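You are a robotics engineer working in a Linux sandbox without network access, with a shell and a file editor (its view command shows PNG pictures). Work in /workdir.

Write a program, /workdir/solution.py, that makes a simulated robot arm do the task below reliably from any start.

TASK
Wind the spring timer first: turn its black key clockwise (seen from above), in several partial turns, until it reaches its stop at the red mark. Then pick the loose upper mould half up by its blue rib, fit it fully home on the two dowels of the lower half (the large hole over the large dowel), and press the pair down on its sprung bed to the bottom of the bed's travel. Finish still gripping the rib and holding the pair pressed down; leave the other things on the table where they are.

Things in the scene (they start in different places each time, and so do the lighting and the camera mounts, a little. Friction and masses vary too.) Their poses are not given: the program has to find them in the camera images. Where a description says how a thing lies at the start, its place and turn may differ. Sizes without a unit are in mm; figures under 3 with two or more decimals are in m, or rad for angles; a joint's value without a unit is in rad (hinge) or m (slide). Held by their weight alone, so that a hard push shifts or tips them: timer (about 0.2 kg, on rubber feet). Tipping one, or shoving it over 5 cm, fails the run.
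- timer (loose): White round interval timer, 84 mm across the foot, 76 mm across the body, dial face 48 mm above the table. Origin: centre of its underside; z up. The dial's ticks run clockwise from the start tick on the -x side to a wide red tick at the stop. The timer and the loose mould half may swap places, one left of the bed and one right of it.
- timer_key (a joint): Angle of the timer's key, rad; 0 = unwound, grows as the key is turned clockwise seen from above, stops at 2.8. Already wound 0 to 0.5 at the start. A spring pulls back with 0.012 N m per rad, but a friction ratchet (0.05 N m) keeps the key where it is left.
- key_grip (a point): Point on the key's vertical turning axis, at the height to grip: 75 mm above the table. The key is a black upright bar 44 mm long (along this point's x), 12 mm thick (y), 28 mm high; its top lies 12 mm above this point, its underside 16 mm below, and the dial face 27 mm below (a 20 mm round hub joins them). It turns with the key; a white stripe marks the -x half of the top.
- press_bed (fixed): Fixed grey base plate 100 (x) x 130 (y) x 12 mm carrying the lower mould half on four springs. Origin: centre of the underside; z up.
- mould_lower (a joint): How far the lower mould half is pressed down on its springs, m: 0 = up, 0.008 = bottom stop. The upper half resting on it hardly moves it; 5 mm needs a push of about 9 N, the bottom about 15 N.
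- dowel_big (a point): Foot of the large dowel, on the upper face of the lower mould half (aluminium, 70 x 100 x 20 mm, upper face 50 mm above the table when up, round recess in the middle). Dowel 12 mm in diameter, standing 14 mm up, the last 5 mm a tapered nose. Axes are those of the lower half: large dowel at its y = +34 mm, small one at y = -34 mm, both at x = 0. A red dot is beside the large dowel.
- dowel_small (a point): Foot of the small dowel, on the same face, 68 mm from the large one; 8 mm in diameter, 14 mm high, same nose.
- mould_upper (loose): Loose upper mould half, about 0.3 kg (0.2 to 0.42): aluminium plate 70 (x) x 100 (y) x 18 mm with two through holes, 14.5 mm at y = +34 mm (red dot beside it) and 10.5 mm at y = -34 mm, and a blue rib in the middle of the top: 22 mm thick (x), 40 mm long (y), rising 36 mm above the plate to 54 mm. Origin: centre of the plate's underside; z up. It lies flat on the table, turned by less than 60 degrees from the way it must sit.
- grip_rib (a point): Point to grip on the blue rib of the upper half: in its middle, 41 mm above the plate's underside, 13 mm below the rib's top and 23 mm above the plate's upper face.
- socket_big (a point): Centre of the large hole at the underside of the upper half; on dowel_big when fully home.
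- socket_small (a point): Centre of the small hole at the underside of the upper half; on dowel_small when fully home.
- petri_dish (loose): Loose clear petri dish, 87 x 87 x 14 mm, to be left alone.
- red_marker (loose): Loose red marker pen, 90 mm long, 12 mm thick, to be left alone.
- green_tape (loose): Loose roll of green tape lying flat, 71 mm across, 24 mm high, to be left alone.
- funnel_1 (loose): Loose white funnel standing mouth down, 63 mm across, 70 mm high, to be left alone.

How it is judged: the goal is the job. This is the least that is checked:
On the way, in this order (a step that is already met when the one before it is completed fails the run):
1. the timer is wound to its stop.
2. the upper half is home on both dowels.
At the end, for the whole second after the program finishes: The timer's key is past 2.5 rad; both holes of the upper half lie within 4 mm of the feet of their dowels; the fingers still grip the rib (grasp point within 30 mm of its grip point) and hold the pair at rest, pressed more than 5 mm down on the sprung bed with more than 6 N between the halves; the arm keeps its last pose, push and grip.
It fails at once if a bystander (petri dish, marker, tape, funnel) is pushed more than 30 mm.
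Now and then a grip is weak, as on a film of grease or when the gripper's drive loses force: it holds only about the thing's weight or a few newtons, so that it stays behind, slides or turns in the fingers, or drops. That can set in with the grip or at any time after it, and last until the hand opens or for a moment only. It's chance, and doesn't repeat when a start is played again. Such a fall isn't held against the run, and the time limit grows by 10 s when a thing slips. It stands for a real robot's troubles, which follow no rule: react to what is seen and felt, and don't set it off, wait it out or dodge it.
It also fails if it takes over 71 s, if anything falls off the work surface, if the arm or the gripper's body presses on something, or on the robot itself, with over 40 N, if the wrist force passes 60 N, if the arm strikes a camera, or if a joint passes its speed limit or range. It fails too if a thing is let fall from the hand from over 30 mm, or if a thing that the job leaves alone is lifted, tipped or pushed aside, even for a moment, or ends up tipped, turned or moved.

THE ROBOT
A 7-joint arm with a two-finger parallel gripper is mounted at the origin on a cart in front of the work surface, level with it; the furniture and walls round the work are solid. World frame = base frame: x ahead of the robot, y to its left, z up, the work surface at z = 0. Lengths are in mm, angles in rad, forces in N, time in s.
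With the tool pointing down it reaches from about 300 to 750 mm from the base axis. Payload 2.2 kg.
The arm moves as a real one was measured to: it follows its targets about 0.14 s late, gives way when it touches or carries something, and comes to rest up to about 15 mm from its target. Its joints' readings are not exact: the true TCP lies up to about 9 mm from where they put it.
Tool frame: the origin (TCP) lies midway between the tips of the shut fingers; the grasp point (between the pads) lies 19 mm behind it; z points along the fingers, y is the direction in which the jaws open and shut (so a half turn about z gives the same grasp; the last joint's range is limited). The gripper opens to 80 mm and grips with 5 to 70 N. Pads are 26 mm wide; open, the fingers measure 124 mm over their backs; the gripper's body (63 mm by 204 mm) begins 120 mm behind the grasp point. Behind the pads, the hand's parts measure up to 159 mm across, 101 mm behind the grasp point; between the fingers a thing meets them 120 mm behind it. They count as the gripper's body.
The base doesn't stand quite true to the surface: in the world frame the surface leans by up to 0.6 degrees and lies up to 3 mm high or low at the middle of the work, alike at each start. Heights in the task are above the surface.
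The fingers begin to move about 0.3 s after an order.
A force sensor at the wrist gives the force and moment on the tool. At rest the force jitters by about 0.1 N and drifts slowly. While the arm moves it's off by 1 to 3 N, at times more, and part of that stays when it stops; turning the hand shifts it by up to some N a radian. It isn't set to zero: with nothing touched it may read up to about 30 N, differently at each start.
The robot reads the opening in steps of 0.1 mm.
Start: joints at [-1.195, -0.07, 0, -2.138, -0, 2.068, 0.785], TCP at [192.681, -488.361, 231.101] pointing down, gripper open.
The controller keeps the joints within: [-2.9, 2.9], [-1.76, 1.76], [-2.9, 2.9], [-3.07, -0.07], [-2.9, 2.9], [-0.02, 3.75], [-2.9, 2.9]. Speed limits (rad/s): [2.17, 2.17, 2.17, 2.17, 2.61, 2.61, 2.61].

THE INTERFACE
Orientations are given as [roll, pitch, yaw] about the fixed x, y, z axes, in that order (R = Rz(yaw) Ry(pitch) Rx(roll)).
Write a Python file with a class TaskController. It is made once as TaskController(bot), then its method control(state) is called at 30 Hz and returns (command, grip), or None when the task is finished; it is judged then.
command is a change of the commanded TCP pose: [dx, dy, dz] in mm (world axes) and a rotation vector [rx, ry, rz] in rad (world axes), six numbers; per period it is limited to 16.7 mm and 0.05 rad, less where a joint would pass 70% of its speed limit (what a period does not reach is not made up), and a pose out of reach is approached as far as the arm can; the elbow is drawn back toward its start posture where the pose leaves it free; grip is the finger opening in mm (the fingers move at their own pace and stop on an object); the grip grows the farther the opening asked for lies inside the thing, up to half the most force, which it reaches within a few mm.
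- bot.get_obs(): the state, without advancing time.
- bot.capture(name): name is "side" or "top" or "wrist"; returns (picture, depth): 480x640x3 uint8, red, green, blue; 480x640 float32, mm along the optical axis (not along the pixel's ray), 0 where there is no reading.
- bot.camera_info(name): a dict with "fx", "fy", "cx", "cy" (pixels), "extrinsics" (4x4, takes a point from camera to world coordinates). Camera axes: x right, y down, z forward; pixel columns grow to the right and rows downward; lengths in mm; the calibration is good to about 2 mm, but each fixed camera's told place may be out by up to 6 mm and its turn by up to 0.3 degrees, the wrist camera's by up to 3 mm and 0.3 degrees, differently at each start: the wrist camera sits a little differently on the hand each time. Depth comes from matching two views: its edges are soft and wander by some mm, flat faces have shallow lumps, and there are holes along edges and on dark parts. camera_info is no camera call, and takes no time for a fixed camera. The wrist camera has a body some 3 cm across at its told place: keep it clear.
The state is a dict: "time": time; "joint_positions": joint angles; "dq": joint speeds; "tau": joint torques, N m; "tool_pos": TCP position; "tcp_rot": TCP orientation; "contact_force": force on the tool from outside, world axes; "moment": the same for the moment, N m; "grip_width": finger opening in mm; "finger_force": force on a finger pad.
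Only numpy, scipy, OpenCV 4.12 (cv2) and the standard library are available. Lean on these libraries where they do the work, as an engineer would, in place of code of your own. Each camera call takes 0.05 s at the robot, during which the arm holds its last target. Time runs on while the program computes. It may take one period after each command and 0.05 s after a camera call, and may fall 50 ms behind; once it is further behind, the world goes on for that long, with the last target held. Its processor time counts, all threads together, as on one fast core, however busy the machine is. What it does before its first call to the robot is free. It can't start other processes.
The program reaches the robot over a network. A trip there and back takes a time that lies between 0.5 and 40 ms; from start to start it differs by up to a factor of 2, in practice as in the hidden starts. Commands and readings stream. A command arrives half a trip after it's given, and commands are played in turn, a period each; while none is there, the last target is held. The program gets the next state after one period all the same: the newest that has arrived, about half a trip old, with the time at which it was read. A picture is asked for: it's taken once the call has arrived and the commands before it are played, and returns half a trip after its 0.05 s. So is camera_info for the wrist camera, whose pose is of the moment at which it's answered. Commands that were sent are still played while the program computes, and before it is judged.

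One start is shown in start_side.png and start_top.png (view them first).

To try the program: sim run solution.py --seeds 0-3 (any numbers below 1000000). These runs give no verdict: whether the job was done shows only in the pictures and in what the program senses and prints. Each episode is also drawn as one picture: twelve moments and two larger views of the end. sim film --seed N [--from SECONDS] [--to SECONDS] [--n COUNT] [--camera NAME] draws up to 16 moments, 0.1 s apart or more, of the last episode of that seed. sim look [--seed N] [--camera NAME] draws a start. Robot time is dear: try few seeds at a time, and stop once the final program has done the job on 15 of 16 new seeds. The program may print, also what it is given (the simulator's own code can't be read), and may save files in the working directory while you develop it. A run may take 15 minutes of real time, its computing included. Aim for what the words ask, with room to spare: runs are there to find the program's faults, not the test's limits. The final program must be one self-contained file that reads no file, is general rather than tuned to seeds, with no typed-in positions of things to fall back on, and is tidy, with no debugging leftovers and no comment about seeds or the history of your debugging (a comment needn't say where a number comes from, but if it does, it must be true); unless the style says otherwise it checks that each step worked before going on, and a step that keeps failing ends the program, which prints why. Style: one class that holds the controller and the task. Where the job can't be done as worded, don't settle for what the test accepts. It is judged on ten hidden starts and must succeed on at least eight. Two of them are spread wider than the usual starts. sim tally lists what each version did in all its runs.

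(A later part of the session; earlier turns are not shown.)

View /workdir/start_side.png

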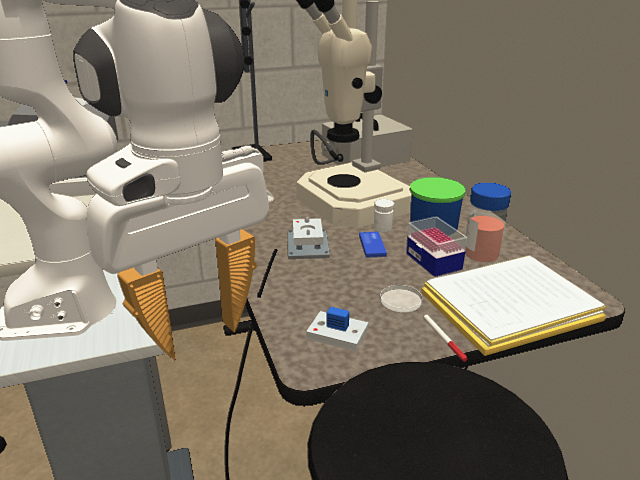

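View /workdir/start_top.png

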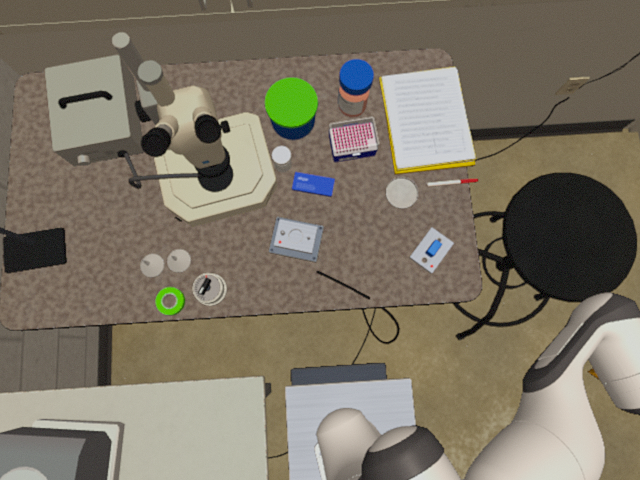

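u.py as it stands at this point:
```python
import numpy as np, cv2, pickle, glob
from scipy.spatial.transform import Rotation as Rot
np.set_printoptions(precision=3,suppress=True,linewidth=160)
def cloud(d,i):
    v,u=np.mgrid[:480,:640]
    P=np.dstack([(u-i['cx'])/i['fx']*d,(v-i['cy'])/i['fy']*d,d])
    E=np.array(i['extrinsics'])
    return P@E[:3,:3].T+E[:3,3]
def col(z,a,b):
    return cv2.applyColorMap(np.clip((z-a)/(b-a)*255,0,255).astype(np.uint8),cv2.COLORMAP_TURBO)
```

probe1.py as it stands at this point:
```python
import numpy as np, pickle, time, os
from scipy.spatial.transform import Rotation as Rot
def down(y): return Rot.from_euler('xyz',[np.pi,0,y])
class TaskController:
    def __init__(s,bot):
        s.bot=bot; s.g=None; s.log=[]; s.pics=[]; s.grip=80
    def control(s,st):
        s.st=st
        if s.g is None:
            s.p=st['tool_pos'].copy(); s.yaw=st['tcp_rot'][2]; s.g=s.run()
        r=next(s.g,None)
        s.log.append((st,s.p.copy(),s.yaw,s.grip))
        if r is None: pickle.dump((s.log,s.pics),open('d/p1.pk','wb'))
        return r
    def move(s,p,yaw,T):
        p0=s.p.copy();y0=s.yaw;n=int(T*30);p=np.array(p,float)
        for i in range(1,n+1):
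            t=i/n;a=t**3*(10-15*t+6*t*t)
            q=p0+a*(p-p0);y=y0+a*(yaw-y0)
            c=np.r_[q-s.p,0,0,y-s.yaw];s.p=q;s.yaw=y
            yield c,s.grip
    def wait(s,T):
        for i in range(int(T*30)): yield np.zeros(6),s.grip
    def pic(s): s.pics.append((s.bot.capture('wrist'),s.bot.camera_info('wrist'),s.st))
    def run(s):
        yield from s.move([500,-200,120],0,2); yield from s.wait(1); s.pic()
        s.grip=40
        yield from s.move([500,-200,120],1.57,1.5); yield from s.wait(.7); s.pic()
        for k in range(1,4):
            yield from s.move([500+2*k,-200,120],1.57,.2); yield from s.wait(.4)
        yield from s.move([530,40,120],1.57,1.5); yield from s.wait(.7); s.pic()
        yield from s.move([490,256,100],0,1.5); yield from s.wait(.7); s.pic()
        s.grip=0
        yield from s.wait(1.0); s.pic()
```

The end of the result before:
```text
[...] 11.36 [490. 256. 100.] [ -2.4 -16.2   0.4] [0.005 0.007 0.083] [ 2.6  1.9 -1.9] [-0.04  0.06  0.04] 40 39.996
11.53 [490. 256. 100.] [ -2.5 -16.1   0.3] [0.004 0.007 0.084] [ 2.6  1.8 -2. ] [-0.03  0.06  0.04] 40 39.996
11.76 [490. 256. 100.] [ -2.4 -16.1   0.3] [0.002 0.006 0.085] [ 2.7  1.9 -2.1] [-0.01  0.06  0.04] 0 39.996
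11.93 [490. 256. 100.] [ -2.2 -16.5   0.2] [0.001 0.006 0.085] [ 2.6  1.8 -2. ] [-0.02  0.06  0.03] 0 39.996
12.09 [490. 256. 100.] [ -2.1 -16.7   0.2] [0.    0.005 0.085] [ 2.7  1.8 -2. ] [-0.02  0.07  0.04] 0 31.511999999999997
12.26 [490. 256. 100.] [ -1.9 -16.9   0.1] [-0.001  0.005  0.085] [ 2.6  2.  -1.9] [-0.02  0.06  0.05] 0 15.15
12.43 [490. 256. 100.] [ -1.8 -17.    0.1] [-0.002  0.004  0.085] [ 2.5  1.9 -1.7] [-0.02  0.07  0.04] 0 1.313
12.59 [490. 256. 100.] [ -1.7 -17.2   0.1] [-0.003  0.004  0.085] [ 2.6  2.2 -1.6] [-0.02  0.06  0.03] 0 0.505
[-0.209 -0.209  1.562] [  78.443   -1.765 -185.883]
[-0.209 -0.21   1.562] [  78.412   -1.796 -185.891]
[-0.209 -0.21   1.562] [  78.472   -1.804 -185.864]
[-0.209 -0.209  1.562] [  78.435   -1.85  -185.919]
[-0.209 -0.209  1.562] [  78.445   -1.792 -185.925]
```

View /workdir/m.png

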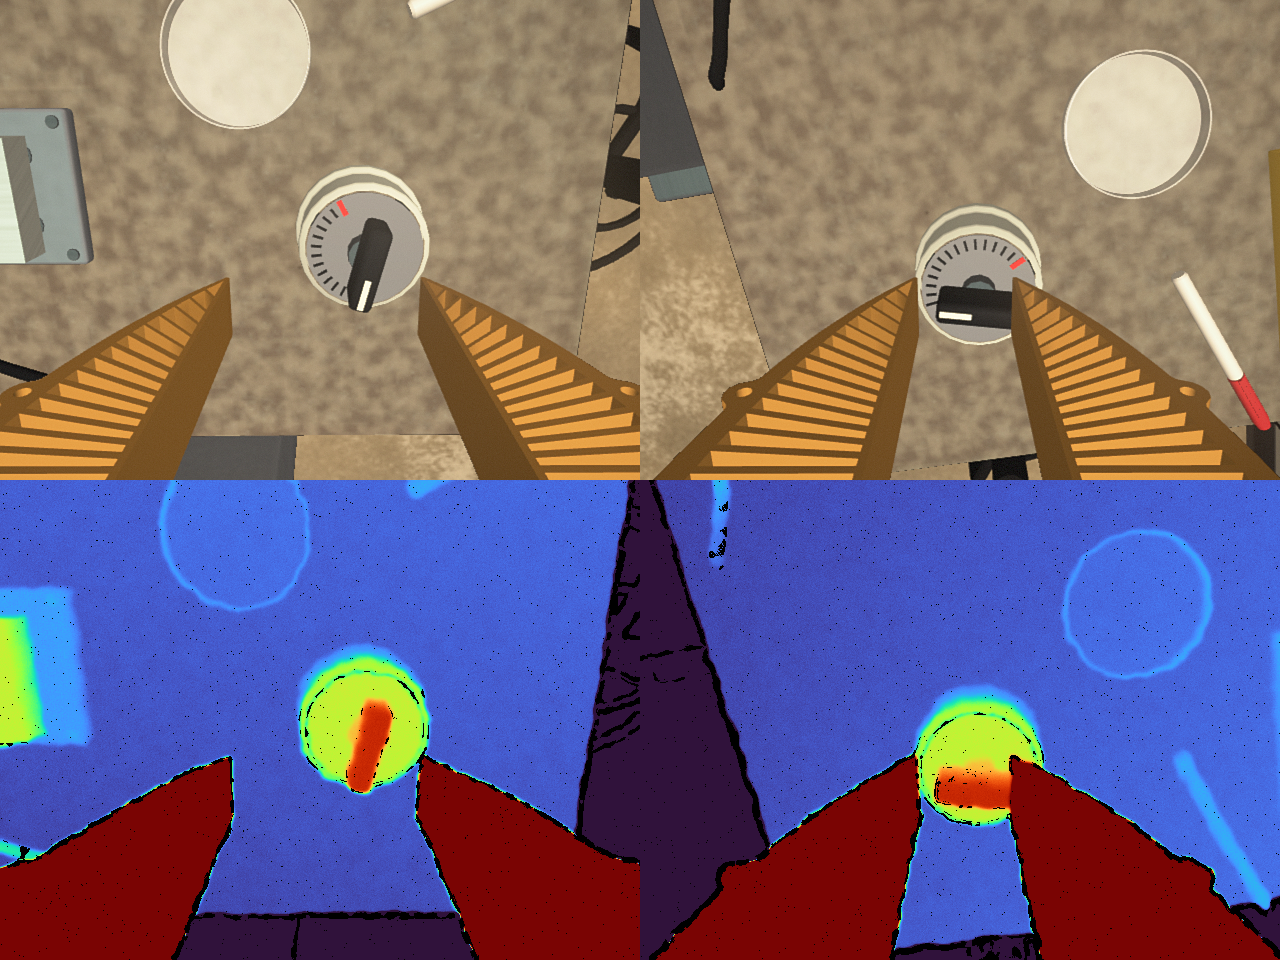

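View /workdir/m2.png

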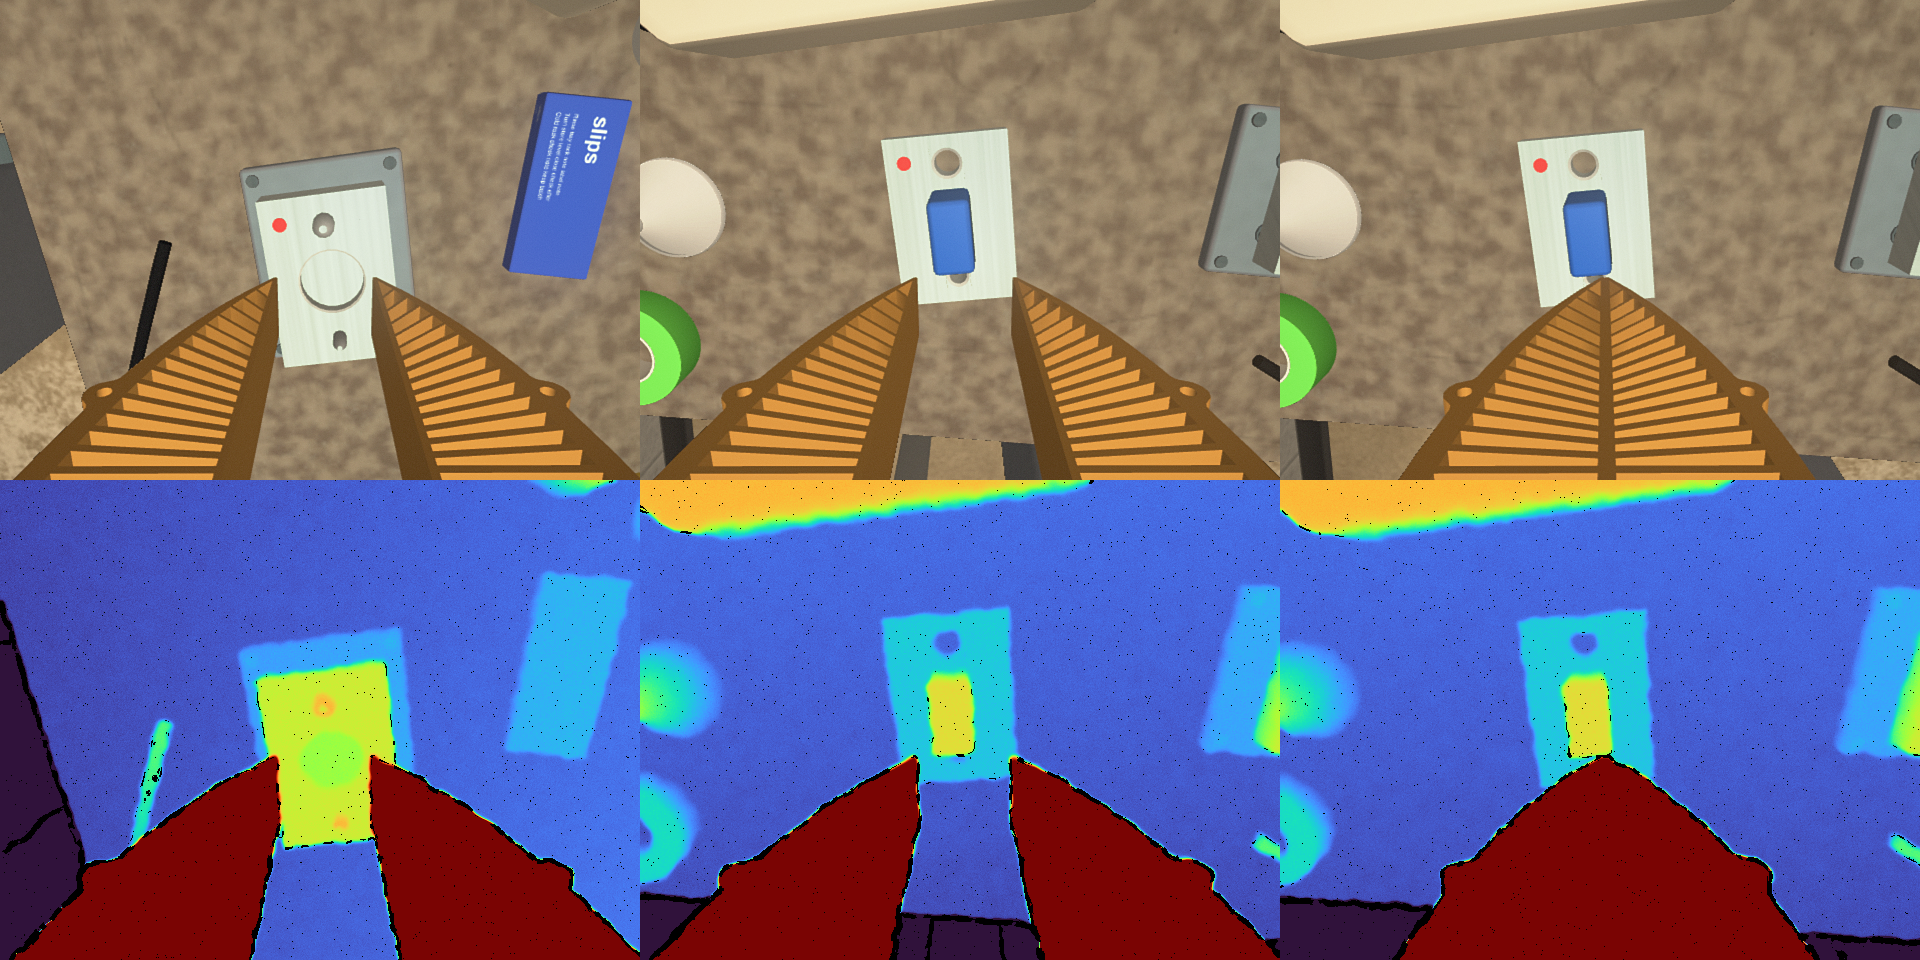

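```bash
cd /workdir; cat > probe2.py <<'E'
exec(open('probe1.py').read().split('    def run(s)')[0].replace('p1.pk','p2.pk'))
def run(s):
    c=np.array([520,30,130.])
    yield from s.move(c,1.3,3.6); yield from s.wait(.6)
    for ax in range(3):
        e=np.eye(3)[ax]
        for d in (-2,-4,-8,-6,-4,0):
            yield from s.move(c+d*e,1.3,.1); yield from s.wait(.4)
    for d in (-.01,-.02,-.04,-.03,-.02,0):
        yield from s.move(c,1.3+d,.1); yield from s.wait(.4)
TaskController.run=run
E
sim run probe2.py --seeds 1; python3 -c "
from u import *
log,pics=pickle.load(open('d/p2.pk','rb'))
for st,p,y,g in log[110::5]:
  R=Rot.from_euler('xyz',st['tcp_rot'])*Rot.from_euler('xyz',[np.pi,0,1.3]).inv()
  print('%.2f'%st['time'],p-[520,30,130],(st['tool_pos']-[520,30,130]).round(1),round(y-1.3,3),R.as_rotvec())
def fk(q):
  T=np.eye(4);o=[]
  for (a,d,al),t in zip([(0,333,0),(0,0,-1),(0,316,1),(82.5,0,1),(-82.5,384,-1),(0,0,1),(88,0,1)],q):
    A=np.eye(4);A[:3,:3]=Rot.from_euler('XZ',[al*np.pi/2,t]).as_matrix();A[:3,3]=Rot.from_euler('x',al*np.pi/2).apply([a,0,d]);T=T@A;o.append(T[:3,3])
  return np.array(o)
st=log[-1][0];print(fk(st['joint_positions']),st['tool_pos'],st['joint_positions'])
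"
```

```bash
cd /workdir; python3 -c "
from u import *
log,pics=pickle.load(open('d/p1.pk','rb'))
def rect(k,c,z,half=60,s=5):
  (im,d),i,st=pics[k];E=np.linalg.inv(i['extrinsics'])
  g=np.arange(-half,half,1/s);X,Y=np.meshgrid(g,-g)
  P=np.dstack([X+c[0],Y+c[1],X*0+z])@E[:3,:3].T+E[:3,3]
  return cv2.remap(im[...,::-1],(P[...,0]/P[...,2]*i['fx']+i['cx']).astype('f'),(P[...,1]/P[...,2]*i['fy']+i['cy']).astype('f'),cv2.INTER_CUBIC)
for k in range(4):
  (im,d),i,st=pics[k];P=cloud(d,i);z=P[...,2][d>0];h,b=np.histogram(z,np.arange(-10,100,.5));print(k,[(float(b[j]),int(h[j])) for j in range(1,len(h)-1) if h[j]>=h[j-1] and h[j]>h[j+1] and h[j]>80])
  R=Rot.from_euler('xyz',st['tcp_rot']).as_matrix();Q=(P-st['tool_pos'])@R
a=[rect(0,(495,-215),52),rect(0,(495,-215),91),rect(2,(530,35),54),rect(3,(500,245),22)]
(im,d),i,st=pics[4];b=cv2.resize(im[260:320,295:355,::-1],None,fx=10,fy=10,interpolation=0)
(im,d),i,st=pics[0];c=cv2.resize(im[260:320,195:255,::-1],None,fx=10,fy=10,interpolation=0)
cv2.imwrite('m.png',np.vstack([np.hstack(a[:2]+[b]),np.hstack(a[2:]+[c])]))
E=np.linalg.inv(i['extrinsics']);R=Rot.from_euler('xyz',st['tcp_rot']).as_matrix()
for y in (-40,0,40):
  p=E[:3,:3]@(st['tool_pos']+R@[0,y,0])+E[:3,3];print(p[0]/p[2]*i['fx']+i['cx'],p[1]/p[2]*i['fy']+i['cy'])
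"
```

View /workdir/m.png

```text
seed 1: ran (17.51 s)
  peaks (forces smoothed over 0.04 s; joint_speed as a share of its limit): {'wrist_N': 0.54, 'joint_speed': 0.26}
seed 1 drawn, picture: /workdir/pics/film_3_1.png
1 run
3.67 [0. 0. 0.] [-6.6  1.8 -0.7] 0.0 [ 0.008  0.003 -0.021]
3.83 [0. 0. 0.] [-6.3  1.3 -0.7] 0.0 [ 0.008  0.003 -0.019]
4.00 [0. 0. 0.] [-6.2  1.1 -0.7] 0.0 [ 0.007  0.003 -0.019]
4.17 [0. 0. 0.] [-6.2  1.1 -0.8] 0.0 [ 0.007  0.003 -0.018]
4.33 [-2.  0.  0.] [-6.2  1.  -0.8] 0.0 [ 0.006  0.003 -0.018]
4.50 [-2.  0.  0.] [-6.2  1.  -0.9] 0.0 [ 0.006  0.003 -0.018]
4.67 [-2.  0.  0.] [-6.2  0.9 -0.9] 0.0 [ 0.006  0.003 -0.017]
4.83 [-4.  0.  0.] [-6.3  0.8 -1. ] 0.0 [ 0.005  0.003 -0.017]
5.00 [-4.  0.  0.] [-6.3  0.8 -1. ] 0.0 [ 0.005  0.003 -0.017]
5.17 [-4.  0.  0.] [-6.3  0.7 -1. ] 0.0 [ 0.004  0.003 -0.017]
5.33 [-8.  0.  0.] [-6.3  0.7 -1.1] 0.0 [ 0.004  0.003 -0.016]
5.50 [-8.  0.  0.] [-6.3  0.8 -1.1] 0.0 [ 0.004  0.003 -0.016]
5.67 [-8.  0.  0.] [-6.3  0.7 -1.1] 0.0 [ 0.004  0.004 -0.016]
5.83 [-6.  0.  0.] [-6.3  0.7 -1.1] 0.0 [ 0.003  0.004 -0.016]
6.00 [-6.  0.  0.] [-6.3  0.5 -1.1] 0.0 [ 0.003  0.004 -0.016]
6.17 [-6.  0.  0.] [-6.3  0.5 -1.2] 0.0 [ 0.003  0.004 -0.016]
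6.33 [-4.  0.  0.] [-6.3  0.4 -1.2] 0.0 [ 0.003  0.004 -0.016]
6.50 [-4.  0.  0.] [-6.3  0.3 -1.2] 0.0 [ 0.002  0.004 -0.016]
6.67 [-4.  0.  0.] [-6.3  0.2 -1.2] 0.0 [ 0.002  0.004 -0.016]
6.83 [0. 0. 0.] [-6.3  0.1 -1.2] 0.0 [ 0.002  0.004 -0.016]
7.00 [0. 0. 0.] [-6.1 -0.  -1. ] 0.0 [ 0.002  0.003 -0.016]
7.17 [0. 0. 0.] [-6.  -0.1 -1. ] 0.0 [ 0.002  0.003 -0.016]
7.33 [ 0. -2.  0.] [-6.  -0.4 -1. ] 0.0 [ 0.002  0.003 -0.015]
7.50 [ 0. -2.  0.] [-5.9 -2.  -1. ] 0.0 [ 0.001  0.003 -0.015]
7.67 [ 0. -2.  0.] [-5.9 -2.5 -1. ] 0.0 [ 0.001  0.003 -0.016]
7.83 [ 0. -4.  0.] [-5.9 -2.5 -1. ] 0.0 [ 0.001  0.003 -0.015]
8.00 [ 0. -4.  0.] [-5.8 -4.  -1. ] 0.0 [ 0.001  0.003 -0.015]
8.17 [ 0. -4.  0.] [-5.8 -4.5 -1. ] 0.0 [ 0.001  0.003 -0.015]
8.33 [ 0. -8.  0.] [-5.8 -4.9 -1. ] 0.0 [ 0.001  0.003 -0.015]
8.50 [ 0. -8.  0.] [-5.6 -7.8 -1. ] 0.0 [ 0.001  0.003 -0.015]
8.67 [ 0. -8.  0.] [-5.6 -8.8 -1. ] 0.0 [ 0.001  0.003 -0.015]
8.83 [ 0. -6.  0.] [-5.6 -8.2 -1. ] 0.0 [ 0.001  0.003 -0.014]
9.00 [ 0. -6.  0.] [-5.7 -6.6 -1. ] 0.0 [ 0.001  0.003 -0.011]
9.17 [ 0. -6.  0.] [-5.7 -6.3 -1. ] 0.0 [ 0.     0.003 -0.01 ]
9.33 [ 0. -4.  0.] [-5.7 -6.3 -1. ] 0.0 [ 0.     0.003 -0.01 ]
9.50 [ 0. -4.  0.] [-5.8 -5.  -1. ] 0.0 [ 0.     0.003 -0.008]
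9.67 [ 0. -4.  0.] [-5.8 -4.6 -1. ] 0.0 [ 0.     0.003 -0.007]
9.83 [0. 0. 0.] [-5.8 -4.3 -1. ] 0.0 [ 0.     0.003 -0.006]
10.00 [0. 0. 0.] [-5.9 -1.7 -1. ] 0.0 [ 0.     0.003 -0.001]
10.17 [0. 0. 0.] [-6.  -0.9 -1. ] 0.0 [0.    0.003 0.   ]
10.33 [ 0.  0. -2.] [-6.  -1.2 -1.1] 0.0 [ 0.     0.003 -0.   ]
10.50 [ 0.  0. -2.] [-6.3 -1.4 -2.1] 0.0 [ 0.     0.005 -0.001]
10.67 [ 0.  0. -2.] [-6.4 -1.4 -2.7] 0.0 [ 0.     0.006 -0.001]
10.83 [ 0.  0. -4.] [-6.2 -1.3 -2.8] 0.0 [ 0.     0.005 -0.001]
11.00 [ 0.  0. -4.] [-6.  -1.3 -3.9] 0.0 [ 0.     0.005 -0.001]
11.17 [ 0.  0. -4.] [-6.  -1.3 -4.6] 0.0 [ 0.     0.006 -0.001]
11.33 [ 0.  0. -8.] [-5.7 -1.3 -4.8] 0.0 [ 0.     0.005 -0.001]
11.50 [ 0.  0. -8.] [-5.1 -1.2 -7.1] 0.0 [ 0.     0.005 -0.001]
11.67 [ 0.  0. -8.] [-5.2 -1.3 -8.5] 0.0 [ 0.     0.006 -0.001]
11.83 [ 0.  0. -6.] [-5.2 -1.3 -8.6] 0.0 [ 0.     0.006 -0.001]
12.00 [ 0.  0. -6.] [-5.1 -1.2 -8.6] 0.0 [ 0.     0.006 -0.001]
12.17 [ 0.  0. -6.] [-5.1 -1.3 -8.5] 0.0 [ 0.     0.006 -0.001]
12.33 [ 0.  0. -4.] [-4.9 -1.3 -8.4] 0.0 [ 0.     0.006 -0.001]
12.50 [ 0.  0. -4.] [-3.9 -1.2 -7.6] 0.0 [ 0.     0.004 -0.001]
12.67 [ 0.  0. -4.] [-3.7 -1.2 -7.4] 0.0 [ 0.     0.003 -0.001]
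12.83 [0. 0. 0.] [-3.4 -1.2 -7.1] 0.0 [ 0.     0.003 -0.001]
13.00 [0. 0. 0.] [-1.5 -1.1 -5.6] 0.0 [ 0.    -0.001 -0.001]
13.17 [0. 0. 0.] [-1.  -1.1 -5.3] 0.0 [ 0.    -0.002 -0.001]
13.33 [0. 0. 0.] [-1.  -1.1 -5.3] -0.01 [ 0.    -0.002 -0.001]
13.50 [0. 0. 0.] [-1.  -1.6 -5.3] -0.01 [ 0.    -0.002 -0.001]
13.67 [0. 0. 0.] [-1.  -1.7 -5.3] -0.01 [ 0.    -0.002 -0.002]
13.83 [0. 0. 0.] [-1.  -1.7 -5.3] -0.02 [ 0.    -0.002 -0.002]
14.00 [0. 0. 0.] [-1.  -2.  -5.3] -0.02 [ 0.    -0.002 -0.004]
14.17 [0. 0. 0.] [-1.  -2.1 -5.3] -0.02 [ 0.    -0.002 -0.005]
14.33 [0. 0. 0.] [-1.  -2.1 -5.3] -0.04 [ 0.    -0.002 -0.01 ]
14.50 [0. 0. 0.] [-1.  -2.  -5.3] -0.04 [ 0.    -0.002 -0.022]
14.67 [0. 0. 0.] [-1.  -2.  -5.3] -0.04 [ 0.    -0.002 -0.024]
14.83 [0. 0. 0.] [-1.  -2.  -5.3] -0.03 [ 0.    -0.002 -0.024]
15.00 [0. 0. 0.] [-1.  -1.6 -5.3] -0.03 [ 0.    -0.002 -0.024]
15.17 [0. 0. 0.] [-1.  -1.5 -5.3] -0.03 [ 0.    -0.002 -0.023]
15.33 [0. 0. 0.] [-1.  -1.5 -5.3] -0.02 [ 0.    -0.002 -0.023]
15.50 [0. 0. 0.] [-1.  -1.1 -5.3] -0.02 [ 0.    -0.002 -0.023]
15.67 [0. 0. 0.] [-1.  -1.  -5.3] -0.02 [ 0.    -0.002 -0.022]
15.83 [0. 0. 0.] [-1.  -0.9 -5.3] 0.0 [ 0.    -0.002 -0.021]
16.00 [0. 0. 0.] [-1.1 -0.4 -5.3] 0.0 [ 0.    -0.002 -0.016]
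16.17 [0. 0. 0.] [-1.1 -0.3 -5.3] 0.0 [ 0.    -0.002 -0.015]
[[  0.      0.    333.   ]
 [  0.      0.    333.   ]
 [ 15.479   0.618 648.62 ]
 [ 97.744   5.337 644.576]
 [430.547  24.59  436.89 ]
 [430.547  24.59  436.89 ]
 [518.399  29.703 437.042]] [518.94   29.714 124.743] [ 0.04   0.049  0.017 -2.291 -0.001  2.341 -0.442]
```

```text
0 [(1.5, 21285), (9.0, 446), (12.5, 1695), (28.0, 103), (31.0, 83), (32.5, 90), (35.5, 151), (36.5, 164), (37.5, 185), (38.5, 204), (39.5, 212), (40.5, 215), (42.0, 218), (44.0, 229), (45.0, 224), (46.5, 272), (50.0, 1912), (88.0, 344)]
1 [(-0.5, 15542), (8.0, 533), (9.0, 557), (10.0, 537), (11.0, 556), (13.5, 591), (37.0, 98), (39.5, 100), (41.0, 106), (42.5, 106), (44.5, 135), (46.5, 196), (50.0, 1095), (88.0, 296)]
2 [(-0.5, 13936), (2.5, 13017), (8.5, 339), (13.5, 1385), (16.0, 3559), (20.5, 86), (22.0, 90), (24.0, 87), (26.0, 104), (27.5, 113), (29.0, 101), (31.0, 92), (34.5, 133), (43.5, 751), (46.5, 128), (48.0, 159), (51.5, 3177)]
3 [(3.0, 21504), (8.0, 493), (9.0, 485), (10.5, 519), (14.5, 1851), (20.0, 2988), (24.0, 818), (27.5, 216), (29.5, 199), (31.0, 190), (32.5, 195), (34.0, 211), (35.0, 231), (37.0, 177), (38.0, 183), (41.0, 168), (42.5, 140), (43.5, 146), (45.5, 144), (48.0, 135), (50.0, 127), (51.0, 126), (52.0, 124), (56.0, 799), (59.0, 244), (63.0, 1731)]
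234.31680574810014 302.201256853504
328.02906627026687 302.1270444905384
421.75936869998736 302.05281783987374
```

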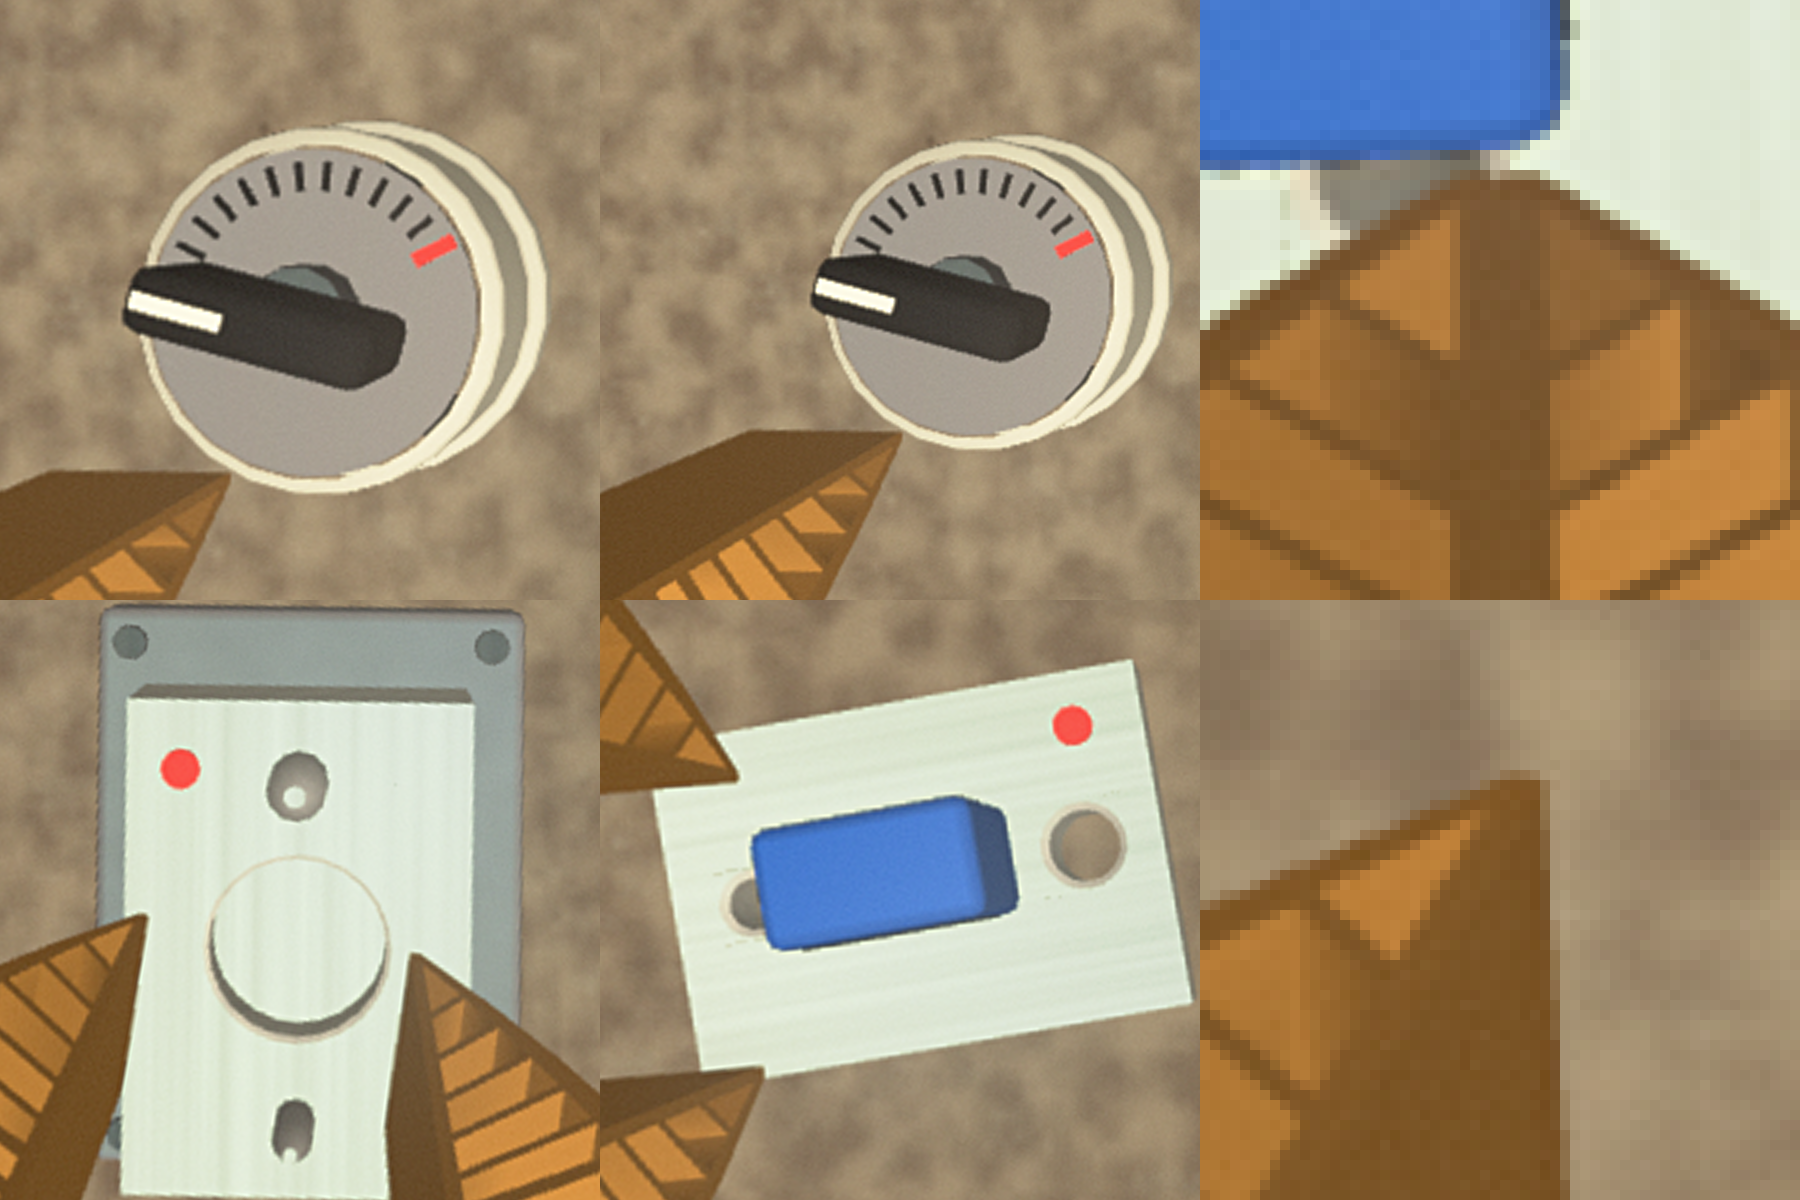

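```bash
cd /workdir; cat >> u.py <<'E'
def jac(q,tcp):
  T=np.eye(4);J=[]
  for (a,d,al),t in zip([(0,333,0),(0,0,-1),(0,316,1),(82.5,0,1),(-82.5,384,-1),(0,0,1),(88,0,1)],q):
    A=np.eye(4);A[:3,:3]=Rot.from_euler('XZ',[al*np.pi/2,t]).as_matrix();A[:3,3]=Rot.from_euler('x',al*np.pi/2).apply([a,0,d]);T=T@A
    J.append(np.r_[np.cross(T[:3,2],tcp-T[:3,3]),T[:3,2]])
  return np.array(J).T
E
python3 -c "
from u import *
np.set_printoptions(precision=1,linewidth=200)
log,pics=pickle.load(open('d/p2.pk','rb'))
q0=log[125][0]['joint_positions'];t0=log[125][0]['tau']
for k in list(range(5,120,6))+list(range(125,len(log),15)):
  st,p,y,g=log[k];_,p,y,_=log[k-1]
  e=np.r_[p-st['tool_pos'],(Rot.from_euler('xyz',[np.pi,0,y])*Rot.from_euler('xyz',st['tcp_rot']).inv()).as_rotvec()]
  J=jac(st['joint_positions'],st['tool_pos'])
  print('%.2f'%st['time'],'gap',1e3*np.linalg.pinv(J)@e,'dq' if k<125 else 'q',1e3*(st['dq'] if k<125 else st['joint_positions']-q0),(st['tau']-t0))
print(J)
for k in range(243,262): print(log[k][0]['time'],log[k][1][1],log[k][0]['tool_pos'][1])
"
```

```text
0.17 gap [ 0.5 -0.7  0.4 -1.   0.   0.  -1.5] dq [ 1.   0.  -0.7  3.   0.3 -2.4 -0.7] [-1.   0.3 -0.1  0.7  0.7 -0.2  0.3]
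0.37 gap [  4.2  -8.6   3.4 -12.    0.3   3.4 -14.3] dq [-1.4 -0.7 15.3 -9.8  2.3  2.  -2.3] [-0.3  0.1  0.5  0.3  0.7 -0.2  0. ]
0.57 gap [  9.9 -29.1   7.8 -35.9   1.4  12.5 -36.2] dq [  45.3   -0.3   40.8  -48.9   -0.9   -0.7 -126.6] [-0.1 -1.3  0.6  0.1  0.8  0.  -0. ]
0.77 gap [ 16.5 -59.8  12.7 -68.4   3.6  25.1 -57. ] dq [ 101.3  -68.4   69.1 -151.3    1.2   45.8 -251.7] [ 0.  -2.5  0.6  0.1  0.9  0.2  0. ]
0.97 gap [ 25.  -80.1  17.3 -91.6   9.   32.4 -78.6] dq [ 172.3 -193.3  102.6 -281.3    0.5   82.1 -372.7] [ 0.  -1.3  0.6  0.   1.2  0.1  0. ]
1.17 gap [  36.2  -87.6   20.4 -102.2   19.    36.9  -99.2] dq [ 263.3 -257.6  134.1 -358.7    5.2  100.4 -475. ] [-0.1  0.9  0.2 -0.2  1.7  0.1  0.1]
1.37 gap [  49.2  -86.3   22.8 -100.8   26.    37.8 -114.2] dq [ 356.5 -253.9  160.9 -376.3   66.5  123.3 -568.9] [-0.   3.  -0.2 -0.2  1.6  0.1  0. ]
1.57 gap [  61.6  -75.7   25.4  -88.4   29.3   36.4 -121.9] dq [ 456.1 -202.5  180.8 -328.9   88.6  133.7 -604.8] [-0.2  5.  -0.7 -0.3  1.6  0.1  0.1]
1.77 gap [  70.4  -54.8   27.6  -66.7   30.6   34.4 -123.9] dq [ 532.8 -102.3  193.7 -234.    89.5  147.4 -608.4] [-0.4  6.6 -1.2 -0.5  1.6  0.1  0. ]
1.97 gap [  72.2  -25.9   29.1  -38.7   28.5   32.1 -121.5] dq [ 554.9   -0.1  197.  -119.1   64.   158.  -590. ] [-0.5  7.7 -1.6 -0.7  1.7  0.2  0.1]
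2.17 gap [  66.6   22.6   28.9   -1.7   22.8   32.8 -114.9] dq [ 527.5   43.   191.2  -20.2   12.8  134.8 -553.3] [-0.8 10.6 -2.  -0.9  1.6  0.1  0.1]
2.37 gap [  53.4   67.    27.4   40.3   11.    23.6 -104.4] dq [ 461.3  202.8  159.5   41.9    0.7  191.2 -520.6] [-0.9 10.3 -2.1  0.8  1.2  0.2  0.1]
2.57 gap [ 36.2  85.1  26.7  67.  -12.2  11.9 -86.1] dq [ 374.   337.4  115.7  229.    -2.6  105.6 -479.2] [-0.8  8.3 -1.8  0.6  0.1  0.2  0.1]
2.77 gap [ 23.2  80.1  23.1  68.7 -29.6   5.3 -65.7] dq [ 299.9  354.7   58.   283.2 -113.    50.  -361.2] [-0.7  5.9 -1.1  0.1 -0.2  0.1  0.1]
2.97 gap [ 15.4  64.   16.2  59.7 -30.1   0.5 -49.7] dq [ 242.8  299.7    2.4  249.7 -113.7   18.5 -269.2] [-0.6  3.6 -0.4 -0.1 -0.1  0.1  0. ]
3.17 gap [  8.8  45.    9.   46.  -26.3  -1.7 -34.9] dq [ 161.5  203.2   -0.8  183.   -75.6   -1.3 -176.7] [-0.5  1.8 -0.5 -0.1 -0.1  0.1  0.1]
3.37 gap [  2.9  28.3   2.6  31.9 -21.8  -2.5 -22.5] dq [ 131.1  108.8  -56.4   98.2  -33.4    1.5 -100.2] [-0.5  0.9 -0.7 -0.1 -0.1  0.1 -0. ]
3.57 gap [  0.3  17.3  -0.2  22.  -18.2  -2.8 -12.5] dq [111.6  35.4 -98.   34.1  -5.6  -4.  -41.9] [-0.2  0.5 -0.2 -0.1 -0.1  0.   0. ]
3.77 gap [  0.4  14.4  -0.2  19.2 -16.7  -2.8  -8.2] dq [  94.8   -0.5 -100.6    1.2   -0.1   -1.3  -15.1] [ 0.   0.4  0.  -0.  -0.1 -0.  -0. ]
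3.97 gap [  0.7  14.1   0.1  18.9 -15.4  -2.8  -7.6] dq [ 92.6   1.6 -93.6  -0.3   0.4   1.   -5.2] [ 0.   0.2  0.  -0.  -0.   0.  -0. ]
4.17 gap [  0.5  13.9   0.   18.9 -14.3  -2.8  -8.1] q [0. 0. 0. 0. 0. 0. 0.] [0. 0. 0. 0. 0. 0. 0.]
4.67 gap [  0.3   8.    0.2  11.9 -10.2  -1.3  -9.9] q [ 39.2  -0.  -39.1   0.    0.   -0.   -1. ] [ 0.  -0.5 -0.  -0.3  0.1 -0.   0. ]
5.17 gap [  0.2   2.2   0.2   5.   -7.    0.2 -11.2] q [ 71.9   0.  -71.7   0.    0.    0.   -1.7] [-0.  -0.8 -0.1 -0.8  0.2 -0.1  0. ]
5.67 gap [  0.   -8.9   0.3  -8.8  -3.5   3.2 -12.8] q [ 99.1  -0.  -98.6   0.    0.    0.   -2.2] [-0.  -1.4 -0.1 -1.6  0.4 -0.2  0. ]
6.17 gap [  0.1  -3.5   0.4  -1.9  -3.7   1.7 -12.6] q [ 121.7    0.  -121.5    0.     0.    -0.    -2.5] [ 0.  -1.3 -0.2 -1.2  0.4 -0.2  0. ]
6.67 gap [  0.1   1.9   0.4   5.   -3.8   0.3 -12.5] q [ 140.4   -0.  -140.4    0.     0.     0.    -2.7] [ 0.  -1.3 -0.2 -0.8  0.4 -0.1 -0. ]
7.17 gap [  0.2  12.6   0.3  18.2  -4.4  -2.7 -12.2] q [ 155.9    0.  -156.4    0.6    0.    -0.    -3.1] [ 0.  -1.  -0.2 -0.   0.4 -0.   0. ]
7.67 gap [  0.5  12.3   0.7  17.8  -3.5  -2.6 -12.2] q [ 166.3   -0.  -171.3    0.6    0.     0.    -7.6] [ 0.1 -1.1 -0.1  0.   0.4 -0.   0. ]
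8.17 gap [  0.4  12.    0.6  17.5  -2.7  -2.5 -12.5] q [ 174.8   -0.  -183.5    0.6    0.     0.   -11.7] [ 0.1 -1.1 -0.2 -0.   0.5  0.  -0. ]
8.67 gap [  0.6  11.4   0.9  16.8  -1.9  -2.4 -12.5] q [ 178.7   -0.  -195.7    0.6   -0.     0.   -19.9] [ 0.2 -1.2 -0.1 -0.1  0.5 -0.  -0. ]
9.17 gap [ 0.1 11.7  0.3 17.1 -1.7 -2.5 -8.8] q [ 188.1    0.  -200.1    0.6    0.    -0.   -19.9] [-0.  -1.1 -0.3 -0.1  0.6  0.   0.1]
9.67 gap [ 0.4 11.9  0.5 17.5 -1.4 -2.5 -5.2] q [ 195.7    0.  -204.3    0.6    0.    -0.   -19.9] [-0.1 -1.1 -0.3 -0.1  0.6 -0.   0.2]
10.17 gap [ 0.7 12.5  0.5 18.2 -1.3 -2.7  2.4] q [ 205.1    0.  -206.4    0.6    0.    -0.   -19.9] [-0.1 -1.2 -0.3  0.   0.7 -0.   0.4]
10.67 gap [ 1.2 12.4  1.  16.4 -1.2  1.4  2.4] q [ 209.     3.4 -211.3    0.6    0.     0.9  -19.9] [-0.  -1.2 -0.2 -0.1  0.7  0.1  0.4]
11.17 gap [ 1.2 11.3  1.  14.7 -1.1  2.3  2.3] q [ 213.     7.7 -215.2    0.6    0.     5.1  -19.9] [-0.  -1.4 -0.2 -0.2  0.7  0.1  0.4]
11.67 gap [ 1.2  8.8  1.  11.4 -1.2  3.6  2.3] q [ 216.3   16.9 -218.6    0.6    0.    13.7  -19.9] [ 0.  -1.7 -0.2 -0.5  0.7  0.2  0.4]
12.17 gap [ 1.1  5.3  1.  12.9 -0.8 -1.5  2.1] q [ 219.    17.  -221.3    0.8    0.    13.8  -19.9] [-0.  -2.1 -0.3 -0.2  0.7  0.1  0.4]
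12.67 gap [ 1.1  1.9  1.  11.9 -0.6 -6.6  1.9] q [ 221.3   17.  -223.5    3.4    0.    13.8  -19.9] [ 0.  -2.4 -0.2 -0.2  0.7 -0.1  0.4]
13.17 gap [  1.1  -4.7   1.   10.1  -0.2 -16.6   1.6] q [ 223.2   17.  -225.4    8.6    0.    13.8  -19.9] [-0.  -2.9 -0.2 -0.1  0.7 -0.4  0.4]
13.67 gap [  1.9  -4.7   1.3  10.1  -0.1 -16.6  11.5] q [ 224.3   17.  -227.7    8.6    0.    13.8  -19.9] [-0.  -3.  -0.2 -0.2  0.8 -0.4  0.6]
14.17 gap [  2.5  -4.7   1.5  10.1  -0.  -16.6  19.4] q [ 225.4   17.  -229.5    8.6    0.    13.8  -17.9] [ 0.  -3.  -0.2 -0.2  0.9 -0.5  0.7]
14.67 gap [  2.4  -4.7   1.4  10.1   0.1 -16.6  19.7] q [ 226.9   17.  -230.8    8.6    0.    13.8    1.8] [ 0.  -3.  -0.2 -0.2  0.9 -0.5  0.8]
15.17 gap [  1.6  -4.7   1.1  10.1   0.1 -16.6   9.4] q [ 228.2   17.  -231.1    8.6    0.    13.8    2.1] [-0.1 -3.  -0.3 -0.2  0.8 -0.4  0.5]
15.67 gap [  0.8  -4.7   0.9  10.1   0.2 -16.6  -0.7] q [ 229.3   17.  -231.2    8.6    0.    13.8    2.1] [-0.  -3.  -0.3 -0.2  0.7 -0.5  0.4]
16.17 gap [ -0.2  -4.7   0.6  10.1   0.2 -16.6 -14.4] q [ 230.6   17.  -231.2    8.6    0.    13.8   -4.2] [ 0.  -3.  -0.2 -0.2  0.6 -0.4 -0. ]
[[ -29.7 -208.1  -30.1  519.    -9.5  311.6    0. ]
 [ 518.9   -8.3  528.5   29.4  162.5   18.1   -0. ]
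 [   0.  -519.7    0.4  421.9   -0.    88.5    0. ]
 [   0.    -0.     0.     0.1    0.7    0.1    0. ]
 [   0.     1.     0.    -1.     0.    -1.     0. ]
 [   1.     0.     1.    -0.    -0.7    0.    -1. ]]
8.1 26.0 25.541655290560698
8.1333 26.0 25.487656843984848
8.1667 26.0 25.481779239398193
8.2 25.160493827160494 25.49639948954635
8.2333 22.839506172839506 25.52619050819707
8.2667 22.0 25.552269761790118
8.3 22.0 25.459502497761417
8.3333 22.0 25.139100678156698
8.3667 22.0 24.625870212953696
8.4 22.0 23.977240482660278
8.4333 22.0 23.314982355022114
8.4667 22.0 22.70377222419663
8.5 22.0 22.186135750138366
8.5333 22.0 21.773325098815622
8.5667 22.0 21.482099099953473
8.6 22.0 21.286812183697965
8.6333 22.0 21.19055073899374
8.6667 22.0 21.17036950104267
8.7 22.419753086419753 21.211764954154248
```

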